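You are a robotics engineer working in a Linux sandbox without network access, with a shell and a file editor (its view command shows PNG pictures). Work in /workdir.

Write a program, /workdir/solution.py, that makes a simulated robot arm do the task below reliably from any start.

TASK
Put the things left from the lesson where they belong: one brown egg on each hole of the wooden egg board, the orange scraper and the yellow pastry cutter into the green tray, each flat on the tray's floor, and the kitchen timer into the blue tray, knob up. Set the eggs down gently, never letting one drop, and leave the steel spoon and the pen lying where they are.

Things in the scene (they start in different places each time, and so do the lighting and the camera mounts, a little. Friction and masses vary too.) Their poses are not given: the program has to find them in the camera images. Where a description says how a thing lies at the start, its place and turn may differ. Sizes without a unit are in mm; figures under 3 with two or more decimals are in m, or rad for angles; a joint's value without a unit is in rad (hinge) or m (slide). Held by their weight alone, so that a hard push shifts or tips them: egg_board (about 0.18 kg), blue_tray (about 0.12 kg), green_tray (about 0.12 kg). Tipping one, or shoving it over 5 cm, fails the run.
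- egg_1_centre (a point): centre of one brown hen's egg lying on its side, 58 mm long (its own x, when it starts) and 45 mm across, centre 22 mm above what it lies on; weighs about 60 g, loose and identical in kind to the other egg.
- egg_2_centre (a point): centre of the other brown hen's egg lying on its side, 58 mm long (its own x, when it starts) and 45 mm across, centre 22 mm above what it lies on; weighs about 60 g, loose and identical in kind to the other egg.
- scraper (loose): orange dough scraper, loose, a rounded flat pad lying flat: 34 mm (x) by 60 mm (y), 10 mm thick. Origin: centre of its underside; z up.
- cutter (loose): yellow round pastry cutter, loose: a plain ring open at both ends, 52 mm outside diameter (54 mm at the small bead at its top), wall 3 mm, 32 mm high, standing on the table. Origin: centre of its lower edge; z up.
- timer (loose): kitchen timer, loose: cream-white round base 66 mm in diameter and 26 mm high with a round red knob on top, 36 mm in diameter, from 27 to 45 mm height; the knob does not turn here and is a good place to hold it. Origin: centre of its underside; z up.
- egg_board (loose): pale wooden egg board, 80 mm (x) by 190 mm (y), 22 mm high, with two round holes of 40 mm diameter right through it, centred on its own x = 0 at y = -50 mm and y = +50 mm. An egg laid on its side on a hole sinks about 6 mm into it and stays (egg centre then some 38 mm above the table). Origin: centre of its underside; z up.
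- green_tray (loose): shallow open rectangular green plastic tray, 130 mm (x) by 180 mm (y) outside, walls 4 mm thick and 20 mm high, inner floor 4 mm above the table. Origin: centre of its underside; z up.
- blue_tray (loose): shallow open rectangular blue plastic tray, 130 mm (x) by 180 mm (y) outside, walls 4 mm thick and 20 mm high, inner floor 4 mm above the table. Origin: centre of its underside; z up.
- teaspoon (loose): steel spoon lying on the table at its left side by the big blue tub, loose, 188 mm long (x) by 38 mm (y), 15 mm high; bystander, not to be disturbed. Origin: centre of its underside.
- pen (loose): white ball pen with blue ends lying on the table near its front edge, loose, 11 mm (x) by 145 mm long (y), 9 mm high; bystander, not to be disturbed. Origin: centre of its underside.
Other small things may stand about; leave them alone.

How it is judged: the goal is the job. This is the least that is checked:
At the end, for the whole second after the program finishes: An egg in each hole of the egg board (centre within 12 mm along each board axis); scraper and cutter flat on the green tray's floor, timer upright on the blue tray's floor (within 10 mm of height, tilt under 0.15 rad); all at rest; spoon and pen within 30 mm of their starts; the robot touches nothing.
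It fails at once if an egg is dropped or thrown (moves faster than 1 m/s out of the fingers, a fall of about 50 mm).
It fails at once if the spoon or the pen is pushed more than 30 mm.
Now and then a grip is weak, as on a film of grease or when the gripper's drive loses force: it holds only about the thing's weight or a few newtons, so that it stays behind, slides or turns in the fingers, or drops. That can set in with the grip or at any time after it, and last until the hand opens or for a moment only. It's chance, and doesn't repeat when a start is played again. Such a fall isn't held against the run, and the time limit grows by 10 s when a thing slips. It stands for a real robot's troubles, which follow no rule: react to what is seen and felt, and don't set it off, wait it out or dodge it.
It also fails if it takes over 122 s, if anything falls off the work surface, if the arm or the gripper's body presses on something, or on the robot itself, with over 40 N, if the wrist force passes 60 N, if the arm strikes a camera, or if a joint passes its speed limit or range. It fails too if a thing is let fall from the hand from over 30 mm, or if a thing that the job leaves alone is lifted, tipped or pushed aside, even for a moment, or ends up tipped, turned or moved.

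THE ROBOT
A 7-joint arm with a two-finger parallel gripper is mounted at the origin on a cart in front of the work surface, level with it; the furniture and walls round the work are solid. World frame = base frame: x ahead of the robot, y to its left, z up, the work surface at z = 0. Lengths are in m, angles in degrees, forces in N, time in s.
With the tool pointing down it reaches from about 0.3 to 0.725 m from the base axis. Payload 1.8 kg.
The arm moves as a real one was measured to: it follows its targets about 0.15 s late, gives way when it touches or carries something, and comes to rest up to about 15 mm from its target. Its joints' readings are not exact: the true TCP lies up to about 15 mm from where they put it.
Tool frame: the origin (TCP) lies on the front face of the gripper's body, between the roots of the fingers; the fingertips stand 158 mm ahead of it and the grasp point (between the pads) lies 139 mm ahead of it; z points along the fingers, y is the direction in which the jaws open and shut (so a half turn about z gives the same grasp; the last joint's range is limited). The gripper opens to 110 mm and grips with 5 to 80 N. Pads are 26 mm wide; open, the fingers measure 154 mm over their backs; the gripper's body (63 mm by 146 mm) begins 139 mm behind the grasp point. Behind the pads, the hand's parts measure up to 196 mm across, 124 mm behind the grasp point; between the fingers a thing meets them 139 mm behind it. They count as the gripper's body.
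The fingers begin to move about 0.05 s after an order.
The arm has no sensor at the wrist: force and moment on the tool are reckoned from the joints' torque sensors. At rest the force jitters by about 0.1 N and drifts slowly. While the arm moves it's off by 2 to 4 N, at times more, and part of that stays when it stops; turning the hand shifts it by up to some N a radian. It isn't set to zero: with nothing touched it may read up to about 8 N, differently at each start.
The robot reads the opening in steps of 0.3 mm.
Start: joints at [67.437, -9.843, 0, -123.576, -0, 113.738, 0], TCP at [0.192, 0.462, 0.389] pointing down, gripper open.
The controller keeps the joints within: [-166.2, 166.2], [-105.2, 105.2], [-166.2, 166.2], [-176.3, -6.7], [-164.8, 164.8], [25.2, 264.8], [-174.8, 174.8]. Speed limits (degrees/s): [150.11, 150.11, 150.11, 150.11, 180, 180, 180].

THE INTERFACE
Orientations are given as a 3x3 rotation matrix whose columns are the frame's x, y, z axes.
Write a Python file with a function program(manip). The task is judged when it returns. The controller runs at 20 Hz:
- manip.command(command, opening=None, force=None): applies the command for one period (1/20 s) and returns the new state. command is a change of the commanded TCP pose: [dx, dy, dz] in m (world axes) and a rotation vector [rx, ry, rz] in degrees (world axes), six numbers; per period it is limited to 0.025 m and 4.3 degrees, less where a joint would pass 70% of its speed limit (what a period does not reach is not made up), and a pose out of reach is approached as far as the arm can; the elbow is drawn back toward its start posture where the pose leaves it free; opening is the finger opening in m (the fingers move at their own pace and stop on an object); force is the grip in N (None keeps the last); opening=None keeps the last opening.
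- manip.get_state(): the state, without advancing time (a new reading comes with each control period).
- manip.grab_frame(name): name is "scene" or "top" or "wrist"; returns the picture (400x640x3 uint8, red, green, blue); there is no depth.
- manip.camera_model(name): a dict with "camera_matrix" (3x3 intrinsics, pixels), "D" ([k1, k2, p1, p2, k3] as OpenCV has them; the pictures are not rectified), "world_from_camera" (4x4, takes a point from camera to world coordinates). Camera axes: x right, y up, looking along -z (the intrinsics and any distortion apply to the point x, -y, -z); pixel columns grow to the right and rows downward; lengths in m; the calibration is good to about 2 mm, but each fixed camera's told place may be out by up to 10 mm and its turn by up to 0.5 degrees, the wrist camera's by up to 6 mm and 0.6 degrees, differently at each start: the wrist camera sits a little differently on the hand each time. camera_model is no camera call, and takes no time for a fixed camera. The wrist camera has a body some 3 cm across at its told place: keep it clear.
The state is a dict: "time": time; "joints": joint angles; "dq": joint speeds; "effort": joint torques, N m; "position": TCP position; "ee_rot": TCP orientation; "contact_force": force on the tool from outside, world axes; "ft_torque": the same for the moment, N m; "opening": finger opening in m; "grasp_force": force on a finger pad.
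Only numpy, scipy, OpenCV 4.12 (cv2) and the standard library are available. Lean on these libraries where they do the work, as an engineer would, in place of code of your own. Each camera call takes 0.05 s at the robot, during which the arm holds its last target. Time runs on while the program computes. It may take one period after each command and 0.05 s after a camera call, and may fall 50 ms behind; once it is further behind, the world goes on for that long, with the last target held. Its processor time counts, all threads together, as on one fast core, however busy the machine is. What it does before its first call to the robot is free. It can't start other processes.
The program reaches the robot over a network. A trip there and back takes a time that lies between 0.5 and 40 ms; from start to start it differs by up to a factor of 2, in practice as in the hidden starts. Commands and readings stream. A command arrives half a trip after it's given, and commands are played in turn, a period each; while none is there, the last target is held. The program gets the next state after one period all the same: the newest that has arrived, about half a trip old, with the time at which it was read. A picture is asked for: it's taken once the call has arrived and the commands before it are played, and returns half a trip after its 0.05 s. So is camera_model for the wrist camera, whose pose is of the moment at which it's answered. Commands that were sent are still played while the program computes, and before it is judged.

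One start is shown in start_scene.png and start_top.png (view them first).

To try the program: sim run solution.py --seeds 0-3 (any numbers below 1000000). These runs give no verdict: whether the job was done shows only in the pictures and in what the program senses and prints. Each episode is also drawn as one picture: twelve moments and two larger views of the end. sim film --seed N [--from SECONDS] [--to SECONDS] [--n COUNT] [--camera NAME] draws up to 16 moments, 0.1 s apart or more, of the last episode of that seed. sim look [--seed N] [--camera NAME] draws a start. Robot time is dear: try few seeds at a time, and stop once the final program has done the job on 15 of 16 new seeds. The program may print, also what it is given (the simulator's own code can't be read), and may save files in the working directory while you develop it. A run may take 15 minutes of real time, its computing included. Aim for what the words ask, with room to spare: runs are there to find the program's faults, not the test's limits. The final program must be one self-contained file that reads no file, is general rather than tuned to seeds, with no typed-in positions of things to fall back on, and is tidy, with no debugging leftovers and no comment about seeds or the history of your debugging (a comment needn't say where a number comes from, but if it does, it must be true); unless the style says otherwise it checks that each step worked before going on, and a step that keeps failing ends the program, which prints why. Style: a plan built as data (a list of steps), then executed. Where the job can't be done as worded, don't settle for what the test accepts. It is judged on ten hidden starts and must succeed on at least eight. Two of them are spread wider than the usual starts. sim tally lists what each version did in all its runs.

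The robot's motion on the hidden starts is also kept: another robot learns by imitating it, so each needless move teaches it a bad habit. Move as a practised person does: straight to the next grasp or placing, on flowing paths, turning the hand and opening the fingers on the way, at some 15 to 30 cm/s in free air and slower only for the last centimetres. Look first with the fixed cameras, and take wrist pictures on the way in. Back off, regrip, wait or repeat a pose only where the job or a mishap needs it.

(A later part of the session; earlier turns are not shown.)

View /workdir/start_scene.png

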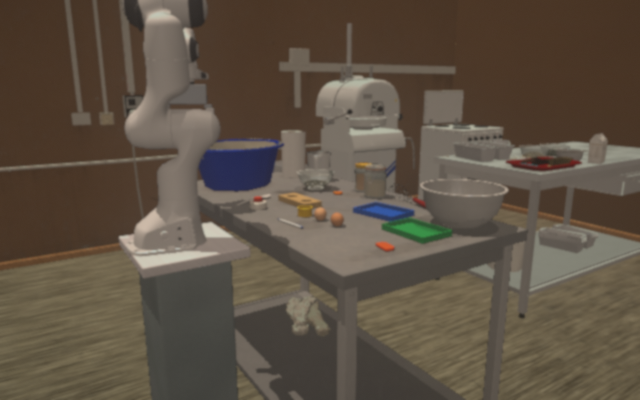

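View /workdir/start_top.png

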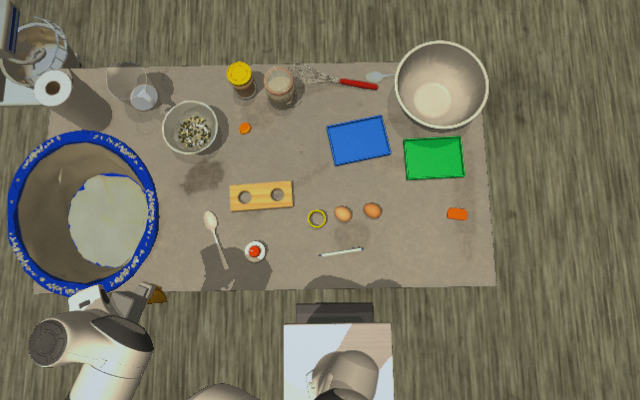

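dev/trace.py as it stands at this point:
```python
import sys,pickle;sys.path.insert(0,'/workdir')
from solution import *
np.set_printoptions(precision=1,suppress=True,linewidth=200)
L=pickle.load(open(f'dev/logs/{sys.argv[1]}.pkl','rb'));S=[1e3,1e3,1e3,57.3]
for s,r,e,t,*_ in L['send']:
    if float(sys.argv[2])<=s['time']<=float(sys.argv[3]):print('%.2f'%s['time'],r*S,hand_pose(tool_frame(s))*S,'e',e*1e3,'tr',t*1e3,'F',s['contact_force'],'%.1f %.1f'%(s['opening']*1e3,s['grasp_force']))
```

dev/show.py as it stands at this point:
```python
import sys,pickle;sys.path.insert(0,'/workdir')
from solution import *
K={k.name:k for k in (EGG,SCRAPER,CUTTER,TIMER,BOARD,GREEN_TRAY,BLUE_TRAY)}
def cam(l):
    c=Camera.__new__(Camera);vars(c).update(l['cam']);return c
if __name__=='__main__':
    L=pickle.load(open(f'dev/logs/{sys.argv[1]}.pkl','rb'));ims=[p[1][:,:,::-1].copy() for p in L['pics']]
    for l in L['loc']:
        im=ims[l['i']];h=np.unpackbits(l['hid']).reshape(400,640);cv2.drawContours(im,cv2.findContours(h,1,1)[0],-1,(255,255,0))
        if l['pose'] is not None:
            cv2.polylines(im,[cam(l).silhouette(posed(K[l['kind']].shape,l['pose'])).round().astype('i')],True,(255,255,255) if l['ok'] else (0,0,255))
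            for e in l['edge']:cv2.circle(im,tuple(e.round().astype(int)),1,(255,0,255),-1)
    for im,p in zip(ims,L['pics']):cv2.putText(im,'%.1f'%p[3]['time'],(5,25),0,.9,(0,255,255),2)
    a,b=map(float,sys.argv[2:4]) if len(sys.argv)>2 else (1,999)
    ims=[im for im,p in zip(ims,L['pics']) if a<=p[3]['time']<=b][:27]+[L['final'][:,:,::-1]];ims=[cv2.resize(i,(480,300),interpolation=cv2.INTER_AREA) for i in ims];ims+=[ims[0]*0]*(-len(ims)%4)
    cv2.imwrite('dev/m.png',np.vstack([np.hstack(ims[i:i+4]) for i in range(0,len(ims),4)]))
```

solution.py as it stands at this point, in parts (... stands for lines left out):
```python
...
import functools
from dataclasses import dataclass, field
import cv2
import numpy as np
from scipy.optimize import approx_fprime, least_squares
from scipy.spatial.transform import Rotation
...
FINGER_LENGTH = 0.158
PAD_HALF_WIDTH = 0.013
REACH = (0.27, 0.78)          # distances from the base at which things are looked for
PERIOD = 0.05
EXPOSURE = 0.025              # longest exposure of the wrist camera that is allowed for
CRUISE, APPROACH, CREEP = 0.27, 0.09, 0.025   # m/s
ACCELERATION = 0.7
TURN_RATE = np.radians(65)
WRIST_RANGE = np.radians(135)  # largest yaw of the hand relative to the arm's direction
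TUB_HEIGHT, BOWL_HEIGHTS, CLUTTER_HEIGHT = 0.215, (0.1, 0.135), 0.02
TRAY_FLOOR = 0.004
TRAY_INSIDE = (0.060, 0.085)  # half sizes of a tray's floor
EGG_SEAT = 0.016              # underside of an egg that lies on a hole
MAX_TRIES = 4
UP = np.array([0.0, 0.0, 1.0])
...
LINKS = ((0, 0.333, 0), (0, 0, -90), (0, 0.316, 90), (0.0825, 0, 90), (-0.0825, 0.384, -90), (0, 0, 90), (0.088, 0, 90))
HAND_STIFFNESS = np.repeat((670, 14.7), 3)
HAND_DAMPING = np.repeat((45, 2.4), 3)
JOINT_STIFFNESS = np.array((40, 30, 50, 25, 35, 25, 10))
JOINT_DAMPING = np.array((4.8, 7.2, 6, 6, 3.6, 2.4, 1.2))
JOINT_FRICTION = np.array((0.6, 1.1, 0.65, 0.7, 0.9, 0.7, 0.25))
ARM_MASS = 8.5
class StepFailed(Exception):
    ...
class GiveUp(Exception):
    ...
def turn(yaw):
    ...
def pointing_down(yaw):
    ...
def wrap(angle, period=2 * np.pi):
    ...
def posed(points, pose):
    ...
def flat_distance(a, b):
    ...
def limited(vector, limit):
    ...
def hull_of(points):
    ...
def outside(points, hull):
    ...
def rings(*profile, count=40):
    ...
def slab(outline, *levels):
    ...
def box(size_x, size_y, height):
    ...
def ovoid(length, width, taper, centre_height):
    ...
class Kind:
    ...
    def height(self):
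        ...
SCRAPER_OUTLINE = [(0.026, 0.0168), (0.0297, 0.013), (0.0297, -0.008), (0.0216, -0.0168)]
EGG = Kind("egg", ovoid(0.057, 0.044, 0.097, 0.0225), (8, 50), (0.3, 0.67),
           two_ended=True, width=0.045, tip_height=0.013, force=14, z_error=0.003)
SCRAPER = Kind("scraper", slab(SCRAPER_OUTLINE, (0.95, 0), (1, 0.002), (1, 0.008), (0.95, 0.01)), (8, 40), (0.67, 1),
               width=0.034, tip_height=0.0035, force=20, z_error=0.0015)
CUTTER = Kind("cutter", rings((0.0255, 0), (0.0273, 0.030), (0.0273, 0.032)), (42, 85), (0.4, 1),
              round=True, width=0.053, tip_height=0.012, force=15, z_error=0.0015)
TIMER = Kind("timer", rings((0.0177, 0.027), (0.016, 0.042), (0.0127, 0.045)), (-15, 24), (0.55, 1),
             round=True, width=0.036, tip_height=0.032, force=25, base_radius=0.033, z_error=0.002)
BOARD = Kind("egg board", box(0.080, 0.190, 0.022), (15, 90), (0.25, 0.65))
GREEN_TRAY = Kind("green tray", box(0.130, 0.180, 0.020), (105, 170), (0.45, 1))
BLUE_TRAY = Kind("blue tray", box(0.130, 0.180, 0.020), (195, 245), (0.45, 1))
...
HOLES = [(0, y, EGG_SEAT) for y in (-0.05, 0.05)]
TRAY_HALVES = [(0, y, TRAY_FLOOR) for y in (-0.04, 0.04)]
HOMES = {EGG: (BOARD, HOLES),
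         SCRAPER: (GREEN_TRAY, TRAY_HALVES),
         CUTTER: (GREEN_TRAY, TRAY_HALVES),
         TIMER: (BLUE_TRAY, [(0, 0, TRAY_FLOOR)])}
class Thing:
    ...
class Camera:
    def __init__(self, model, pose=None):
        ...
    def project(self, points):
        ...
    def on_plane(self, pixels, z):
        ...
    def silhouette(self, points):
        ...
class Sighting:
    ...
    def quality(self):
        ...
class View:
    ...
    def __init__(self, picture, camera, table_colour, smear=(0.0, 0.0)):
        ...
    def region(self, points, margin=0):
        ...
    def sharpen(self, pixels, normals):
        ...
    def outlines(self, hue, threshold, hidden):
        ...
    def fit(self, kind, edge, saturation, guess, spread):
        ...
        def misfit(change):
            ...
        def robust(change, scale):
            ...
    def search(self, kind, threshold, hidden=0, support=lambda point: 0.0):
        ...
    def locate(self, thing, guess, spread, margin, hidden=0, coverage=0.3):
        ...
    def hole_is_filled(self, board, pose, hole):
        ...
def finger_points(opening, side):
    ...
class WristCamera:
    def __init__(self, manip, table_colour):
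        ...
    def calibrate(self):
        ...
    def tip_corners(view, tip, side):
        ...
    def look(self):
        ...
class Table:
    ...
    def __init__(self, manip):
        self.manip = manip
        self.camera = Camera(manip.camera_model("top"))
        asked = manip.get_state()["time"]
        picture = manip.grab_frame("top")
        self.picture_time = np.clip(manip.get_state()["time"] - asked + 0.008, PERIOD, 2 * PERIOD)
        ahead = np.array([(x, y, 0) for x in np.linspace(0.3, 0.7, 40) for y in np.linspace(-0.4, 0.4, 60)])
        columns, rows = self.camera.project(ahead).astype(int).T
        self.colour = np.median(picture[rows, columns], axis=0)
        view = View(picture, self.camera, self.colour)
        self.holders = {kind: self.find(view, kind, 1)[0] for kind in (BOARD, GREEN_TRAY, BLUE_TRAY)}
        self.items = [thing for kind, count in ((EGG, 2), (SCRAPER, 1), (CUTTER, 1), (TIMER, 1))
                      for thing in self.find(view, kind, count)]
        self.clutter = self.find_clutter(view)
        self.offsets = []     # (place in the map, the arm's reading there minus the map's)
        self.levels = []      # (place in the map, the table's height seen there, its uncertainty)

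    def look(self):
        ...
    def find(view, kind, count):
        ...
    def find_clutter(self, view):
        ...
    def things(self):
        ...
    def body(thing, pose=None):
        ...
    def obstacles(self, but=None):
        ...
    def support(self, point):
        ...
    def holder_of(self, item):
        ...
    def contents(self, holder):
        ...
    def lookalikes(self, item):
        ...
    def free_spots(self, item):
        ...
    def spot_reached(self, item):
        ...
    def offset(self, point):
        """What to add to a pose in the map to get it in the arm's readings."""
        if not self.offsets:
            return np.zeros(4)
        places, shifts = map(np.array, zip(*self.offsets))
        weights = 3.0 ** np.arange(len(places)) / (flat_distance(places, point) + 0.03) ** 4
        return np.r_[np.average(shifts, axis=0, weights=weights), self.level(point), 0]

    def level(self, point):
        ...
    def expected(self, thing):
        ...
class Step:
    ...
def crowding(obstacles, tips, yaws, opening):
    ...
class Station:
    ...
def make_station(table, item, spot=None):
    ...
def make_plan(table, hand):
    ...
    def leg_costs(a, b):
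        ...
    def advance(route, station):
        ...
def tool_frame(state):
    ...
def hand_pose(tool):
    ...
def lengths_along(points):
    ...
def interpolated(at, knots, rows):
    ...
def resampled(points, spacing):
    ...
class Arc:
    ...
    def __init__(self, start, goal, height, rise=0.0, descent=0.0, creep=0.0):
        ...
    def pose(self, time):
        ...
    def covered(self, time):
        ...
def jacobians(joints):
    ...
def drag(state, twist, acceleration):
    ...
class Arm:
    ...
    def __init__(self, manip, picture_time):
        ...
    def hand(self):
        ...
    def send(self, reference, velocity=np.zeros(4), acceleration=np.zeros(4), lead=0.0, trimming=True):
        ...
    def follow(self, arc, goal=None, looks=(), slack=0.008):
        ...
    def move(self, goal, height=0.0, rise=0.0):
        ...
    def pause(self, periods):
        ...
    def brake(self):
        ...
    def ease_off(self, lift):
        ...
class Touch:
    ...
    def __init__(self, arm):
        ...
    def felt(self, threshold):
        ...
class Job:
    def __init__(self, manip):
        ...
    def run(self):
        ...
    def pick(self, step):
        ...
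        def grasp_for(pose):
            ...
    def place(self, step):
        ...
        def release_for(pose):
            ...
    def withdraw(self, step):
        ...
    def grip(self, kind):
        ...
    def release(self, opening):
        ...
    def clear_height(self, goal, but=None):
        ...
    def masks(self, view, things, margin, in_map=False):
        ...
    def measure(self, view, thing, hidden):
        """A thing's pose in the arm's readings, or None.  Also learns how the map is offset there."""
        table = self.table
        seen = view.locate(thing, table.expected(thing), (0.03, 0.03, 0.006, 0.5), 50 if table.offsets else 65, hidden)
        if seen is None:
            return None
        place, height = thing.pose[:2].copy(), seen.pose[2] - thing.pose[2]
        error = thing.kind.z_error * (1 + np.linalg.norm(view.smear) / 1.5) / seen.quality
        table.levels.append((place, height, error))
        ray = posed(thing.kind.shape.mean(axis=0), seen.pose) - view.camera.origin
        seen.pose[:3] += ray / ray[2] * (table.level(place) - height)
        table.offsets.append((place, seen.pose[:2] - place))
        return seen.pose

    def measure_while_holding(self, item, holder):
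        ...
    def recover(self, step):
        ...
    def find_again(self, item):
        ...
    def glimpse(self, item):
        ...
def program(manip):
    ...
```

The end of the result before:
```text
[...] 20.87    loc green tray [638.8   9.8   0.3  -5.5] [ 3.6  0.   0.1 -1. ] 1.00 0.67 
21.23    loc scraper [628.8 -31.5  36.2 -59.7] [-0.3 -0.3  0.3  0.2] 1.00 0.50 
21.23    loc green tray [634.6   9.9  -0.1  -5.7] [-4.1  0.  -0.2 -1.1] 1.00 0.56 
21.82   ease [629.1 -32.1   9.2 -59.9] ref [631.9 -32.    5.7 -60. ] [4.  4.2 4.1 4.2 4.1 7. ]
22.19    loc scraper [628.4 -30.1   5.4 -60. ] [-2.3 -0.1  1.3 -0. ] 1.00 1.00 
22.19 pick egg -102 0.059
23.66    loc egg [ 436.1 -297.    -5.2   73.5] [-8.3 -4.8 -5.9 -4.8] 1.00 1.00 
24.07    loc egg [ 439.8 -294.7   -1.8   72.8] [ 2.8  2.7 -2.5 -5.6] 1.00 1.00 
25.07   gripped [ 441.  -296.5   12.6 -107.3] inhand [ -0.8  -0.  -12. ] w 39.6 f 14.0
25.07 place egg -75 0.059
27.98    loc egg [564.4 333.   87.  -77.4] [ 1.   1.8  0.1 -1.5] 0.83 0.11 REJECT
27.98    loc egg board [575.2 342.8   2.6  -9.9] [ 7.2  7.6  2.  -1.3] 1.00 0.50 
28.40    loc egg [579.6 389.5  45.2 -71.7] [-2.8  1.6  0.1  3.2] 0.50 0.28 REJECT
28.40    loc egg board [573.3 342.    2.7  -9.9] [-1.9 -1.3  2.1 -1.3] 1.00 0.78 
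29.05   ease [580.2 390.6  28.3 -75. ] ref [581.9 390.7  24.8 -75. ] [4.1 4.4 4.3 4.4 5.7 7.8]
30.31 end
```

```bash
cd /workdir; python3 dev/trace.py 3e32 2.8 3.9; cat > dev/fin.py <<'E'
import sys;sys.path.insert(0,'dev')
from show import *
import glob,os
ims=[]
for a in sys.argv[1:]:
    f=max(glob.glob(f'pics/film_*_{a}.png'),key=os.path.getmtime);im=cv2.imread(f)[675:];im=np.hstack([im[:400,60:540],im[:400,600:1130]]);cv2.putText(im,a,(380,30),0,1,(0,255,255),2);ims.append(im)
ims+=[ims[0]*0]*(len(ims)%2);cv2.imwrite('dev/m.png',np.vstack([np.hstack(ims[i:i+2]) for i in range(0,len(ims),2)]))
E
python3 dev/show.py 3e32 1 7; cp dev/m.png dev/z.png; python3 dev/fin.py 12 26 28 29 30
```

View /workdir/dev/m.png

View /workdir/dev/z.png

```text
2.81 [371.8 354.6  12.6  55.5] [373.  354.7  12.8  55.2] e [-1.2 -0.1 -0.1] tr [0.3 0.1 1.3] F [ 2.1 -1.5 -1.2] 62.1 0.0
2.86 [371.8 354.6  12.6  55.5] [372.8 354.8  12.7  55.2] e [-1.2 -0.1 -0.1] tr [0.2 0.1 1.3] F [ 1.9 -1.7 -1.2] 55.8 0.0
2.91 [371.8 354.6  12.6  55.5] [372.6 355.   12.7  55.2] e [-1.  -0.2 -0.1] tr [0.2 0.1 1.3] F [ 1.8 -1.7 -1.4] 48.9 0.0
2.96 [371.8 354.6  12.6  55.5] [372.4 355.3  12.7  55.2] e [-0.8 -0.4 -0.1] tr [0.2 0.1 1.3] F [ 2.1 -0.7 -0.9] 40.5 13.9
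3.01 [371.8 354.6  12.6  55.5] [372.3 355.4  12.6  55.2] e [-0.6 -0.7 -0. ] tr [0.2 0.1 1.3] F [ 2.3 -1.8 -0.4] 40.5 14.0
3.06 [371.8 354.6  14.8  55.5] [372.3 355.3  12.6  55.2] e [-0.5 -0.8 -0. ] tr [0.1 0.1 1.3] F [ 2.  -1.6  0. ] 40.5 14.0
3.11 [371.8 354.6  17.3  55.5] [372.3 355.4  12.7  55.2] e [-0.5 -0.7  0. ] tr [ 0.1 -0.   1.3] F [ 2.1 -1.6 -1.1] 39.3 15.5
3.16 [371.8 354.6  21.8  55.5] [372.7 355.8  13.4  55.2] e [-0.5 -0.8  1.5] tr [ 0.  -0.1  1.4] F [ 1.6 -2.2 -3.8] 41.4 2.4
3.21 [371.9 354.4  27.8  55.5] [373.7 356.9  16.3  55.3] e [-0.9 -1.2  3.1] tr [-0.  -0.2  1.6] F [ 1.6 -1.5 -4.3] 42.0 1.5
3.26 [372.  353.9  35.4  55.5] [374.9 358.3  21.7  55.4] e [-1.9 -2.3  4.1] tr [-0.1 -0.2  1.6] F [ 1.8 -1.2 -3.5] 42.0 1.3
3.31 [372.4 352.4  44.3  55.5] [376.  359.2  29.5  55.5] e [-3.1 -3.8  4.1] tr [-0.1 -0.3  1.6] F [ 2.  -0.3 -3.5] 40.8 1.4
3.36 [373.4 349.1  53.5  55.5] [377.  358.6  39.   55.6] e [-4.1 -5.2  3.5] tr [-0.1 -0.3  1.5] F [ 2.6  1.5 -1.9] 31.8 0.2
3.41 [374.8 343.9  61.9  55.6] [377.7 355.   49.2  55.5] e [-4.7 -5.7  2.4] tr [-0.1 -0.2  1.5] F [ 2.1  2.  -1.2] 11.1 0.0
3.46 [376.3 338.9  68.3  55.6] [378.2 348.   58.7  55.3] e [-4.6 -4.8  1.2] tr [-0.3 -0.4  1.5] F [ 1.6  0.6 -0.7] 3.9 0.0
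3.51 [377.3 335.2  73.1  55.6] [379.  338.5  66.8  55.2] e [-3.9 -2.3  0.4] tr [-0.5 -0.6  1.5] F [ 2.4 -0.3 -0.3] 1.5 0.0
3.56 [378.  332.7  76.4  55.6] [379.7 330.3  73.6  55.1] e [-3.2  2.1 -0.6] tr [-0.9 -0.3  1.4] F [ 3.9 -2.2 -1.3] 0.6 0.0
3.61 [378.4 331.4  78.   55.6] [379.6 326.3  79.3  55.2] e [-2.8  6.1 -2. ] tr [-1.1  0.2  1.2] F [ 3.9 -1.7 -1. ] 0.6 0.0
3.66 [378.4 331.4  78.   55.6] [378.6 325.3  83.3  55.2] e [-1.8  7.2 -4. ] tr [-1.2  0.7  1. ] F [ 3.1 -0.5 -1.3] 0.6 0.0
3.71 [378.4 331.4  79.5  55.6] [377.1 326.3  85.1  55.4] e [-0.3  6.5 -5.9] tr [-1.3  1.1  0.6] F [ 2.4 -0.4 -1.1] 0.6 0.0
3.76 [378.4 331.4  81.1  55.6] [375.3 327.9  84.7  55.7] e [ 1.3  5.2 -7.1] tr [-1.2  1.5  0.1] F [ 2.8  0.6 -2.1] 0.6 0.0
3.81 [378.4 331.4  82.7  55.6] [373.6 329.4  83.9  55.9] e [ 3.   3.5 -5.7] tr [-0.9  1.8 -0.4] F [ 1.5  0.1 -3.7] 0.6 0.0
3.86 [378.4 331.4  83.6  55.6] [373.  330.9  84.1  56. ] e [ 4.8  2.  -3.3] tr [-0.5  2.  -0.7] F [ 1.6  0.3 -2.7] 0.6 0.0
```

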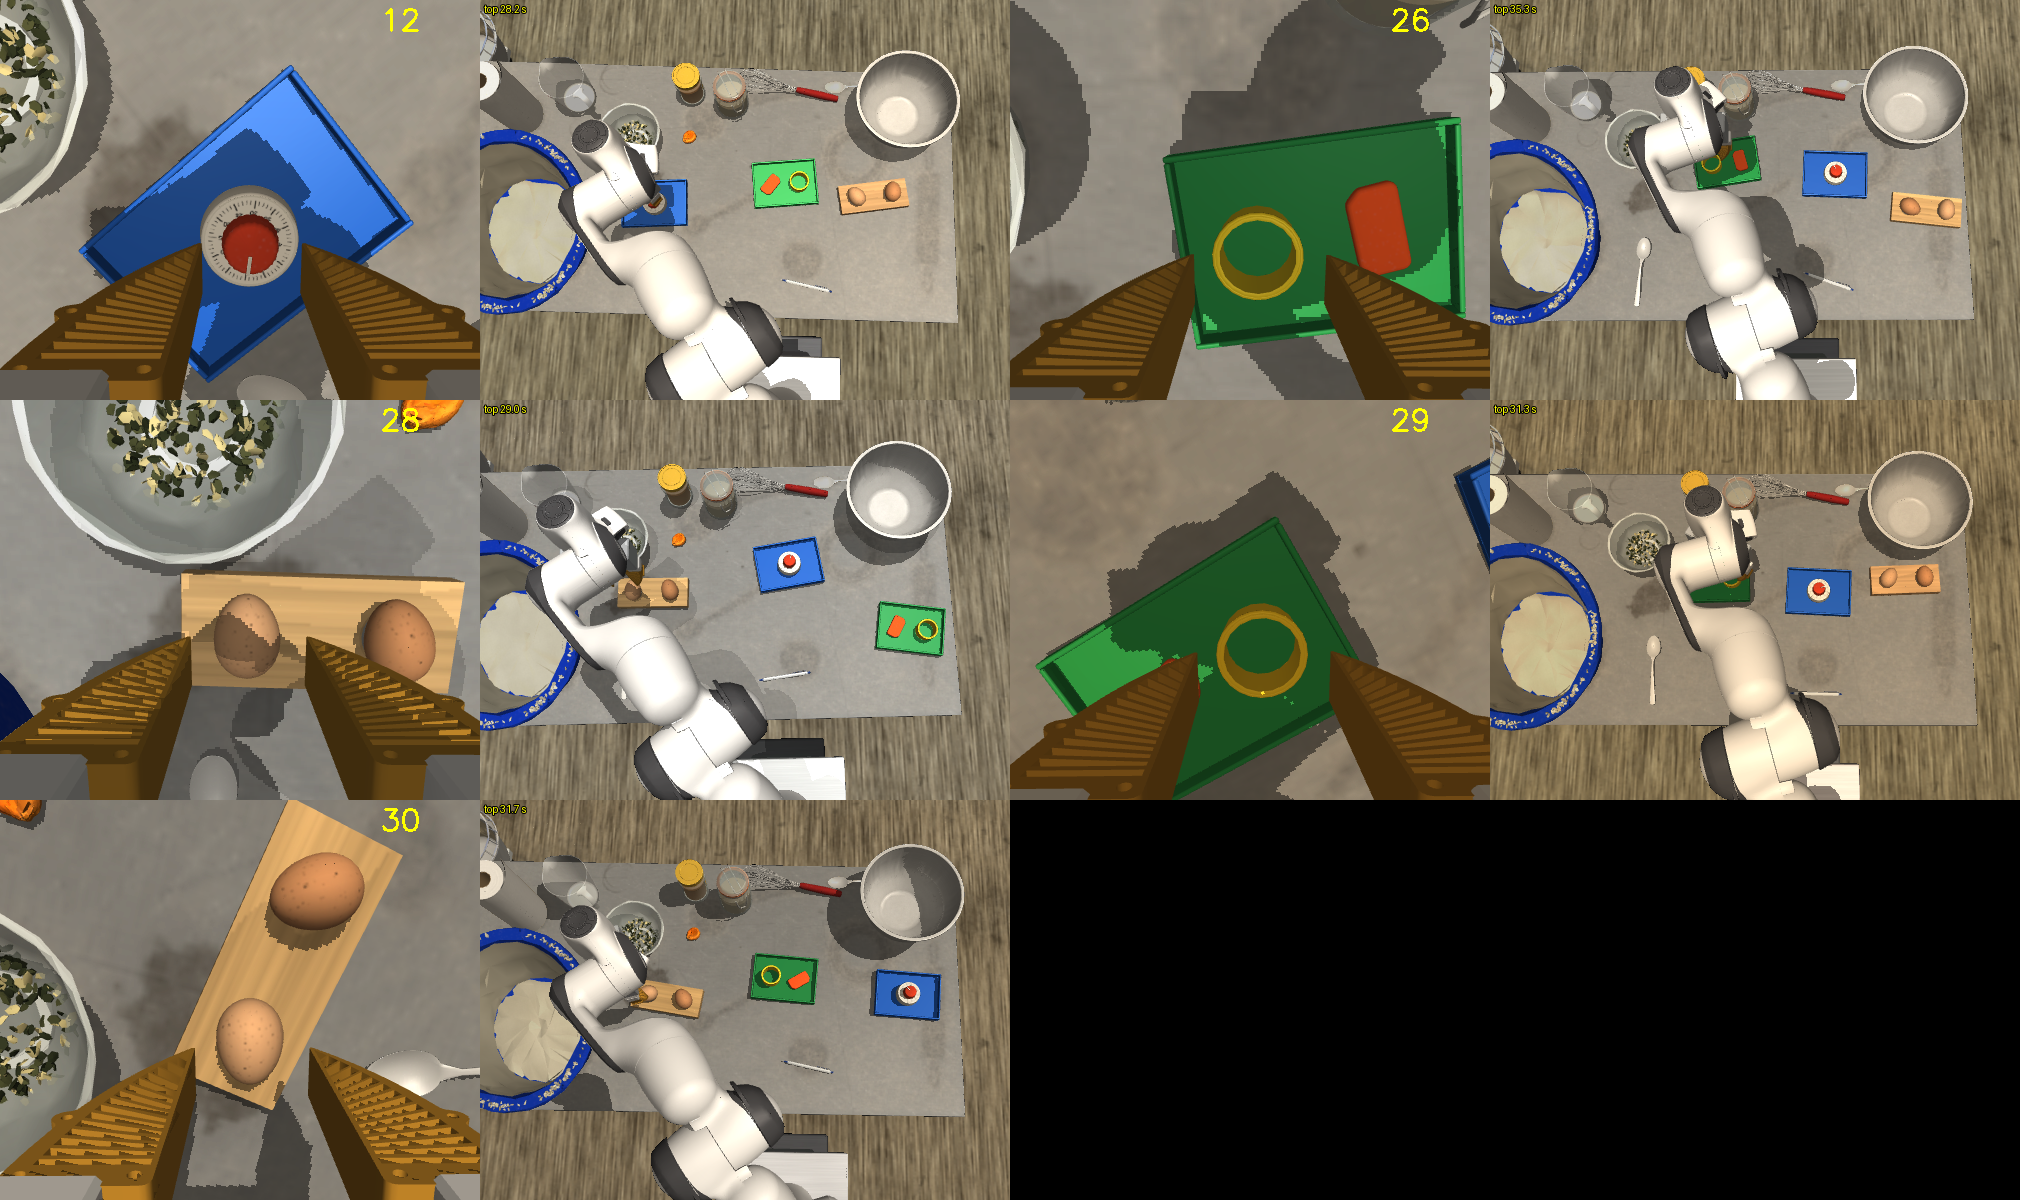

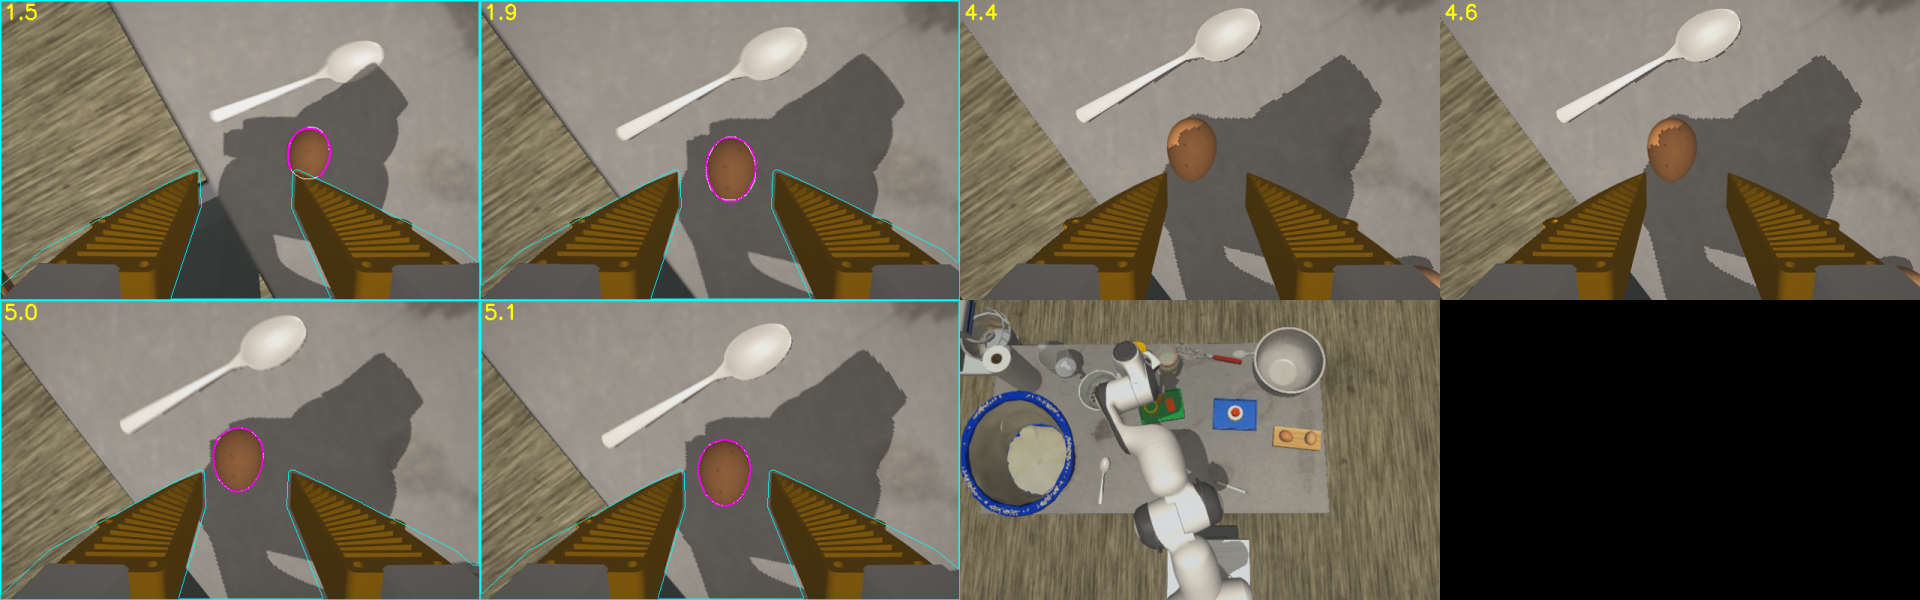

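```bash
cd /workdir; python3 - <<'E'
exec(open('/workdir/dev/ed.py').read())
between("        self.offsets = []","\n","        self.offsets = {}     # place in the map: the arm's reading there minus the map's")
rep("places, shifts = map(np.array, zip(*self.offsets))","places, shifts = map(np.array, zip(*self.offsets.items()))")
rep("3.0 ** np.arange(len(places)) / (flat_distance(places, point) + 0.03) ** 4","1 / (flat_distance(places, point) + 0.02) ** 3")
rep("table.offsets.append((place, seen.pose[:2] - place))","table.offsets[tuple(place)] = seen.pose[:2] - place")
save()
E
cat > dev/drop.py <<'E'

_p0=program
def program(manip):
    rng=np.random.default_rng(int(abs(manip.camera_model('top')['world_from_camera'][0,3])*1e7)); st={'n':-99}; done=set()
    of=Arm.follow; op=Job.place
    def place(s,step):
        st['arm']=step.item not in done; done.add(step.item); st['w']=step.item.kind.width+.008; op(s,step)
    def follow(s,arc,*a,**k):
        if st.pop('arm',0): st['n']=int(rng.uniform(.3,arc.times[-1]-.9)*20)
        return of(s,arc,*a,**k)
    Job.place=place; Arm.follow=follow
    class P:
        def __getattr__(s,n): return getattr(manip,n)
        def command(s,c,o=None,f=None):
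            st['n']-=1
            return manip.command(c,st['w'] if -3<st['n']<=0 else o,f)
    _p0(P())
E
cat solution.py dev/drop.py dev/tail.py > dev/dropped.py; sim run dev/dropped.py --seeds 40-43; python3 dev/fin.py 40 41 42 43
```

View /workdir/dev/m.png

```text
seed 40: ran (16.62 s, 0.4 s of it while the program computed)
  peaks (forces smoothed over 0.04 s; joint_speed as a share of its limit): {'wrist_N': 10.09, 'joint_speed': 0.49}
  printed:
    pick scraper: it is not where it was seen
    place scraper: it slipped out of the fingers
    place egg: it slipped out of the fingers
    stopped: the egg is not to be seen within reach, lying so that it can be gripped
    log a124
seed 41: ran (30.37 s, 0.38 s of it while the program computed)
  peaks (forces smoothed over 0.04 s; joint_speed as a share of its limit): {'wrist_N': 8.54, 'joint_speed': 0.52}
  printed:
    place timer: it slipped out of the fingers
    place egg: it slipped out of the fingers
    place scraper: it slipped out of the fingers
    place cutter: it slipped out of the fingers
    done: everything is in its place
    log 512e
seed 42: ran (66.04 s, 0.73 s of it while the program computed)
  peaks (forces smoothed over 0.04 s; joint_speed as a share of its limit): {'wrist_N': 14.89, 'joint_speed': 0.48}
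  printed:
    place egg: it slipped out of the fingers
    place egg: it slipped out of the fingers
    place cutter: it slipped out of the fingers
    place timer: it slipped out of the fingers
    place scraper: it slipped out of the fingers
    pick cutter: it is not where it was seen
    pick egg: the fingers met something on the way down
    pick egg: the fingers met something on the way down
    pick egg: the fingers met something on the way down
    stopped: 4 tries with the egg failed, the last because the fingers met something on the way down
    log c7b8
seed 43: ran (26.87 s, 0.52 s of it while the program computed)
  peaks (forces smoothed over 0.04 s; joint_speed as a share of its limit): {'wrist_N': 12.0, 'joint_speed': 0.48}
  printed:
    place timer: it slipped out of the fingers
    place timer: it slipped out of the fingers
    place egg: it slipped out of the fingers
    place cutter: it slipped out of the fingers
    stopped: the cutter is not to be seen within reach, lying so that it can be gripped
    log d4f3
seed 40 drawn, picture: /workdir/pics/film_49_40.png
seed 41 drawn, picture: /workdir/pics/film_49_41.png
seed 42 drawn, picture: /workdir/pics/film_49_42.png
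seed 43 drawn, picture: /workdir/pics/film_49_43.png
4 run
```

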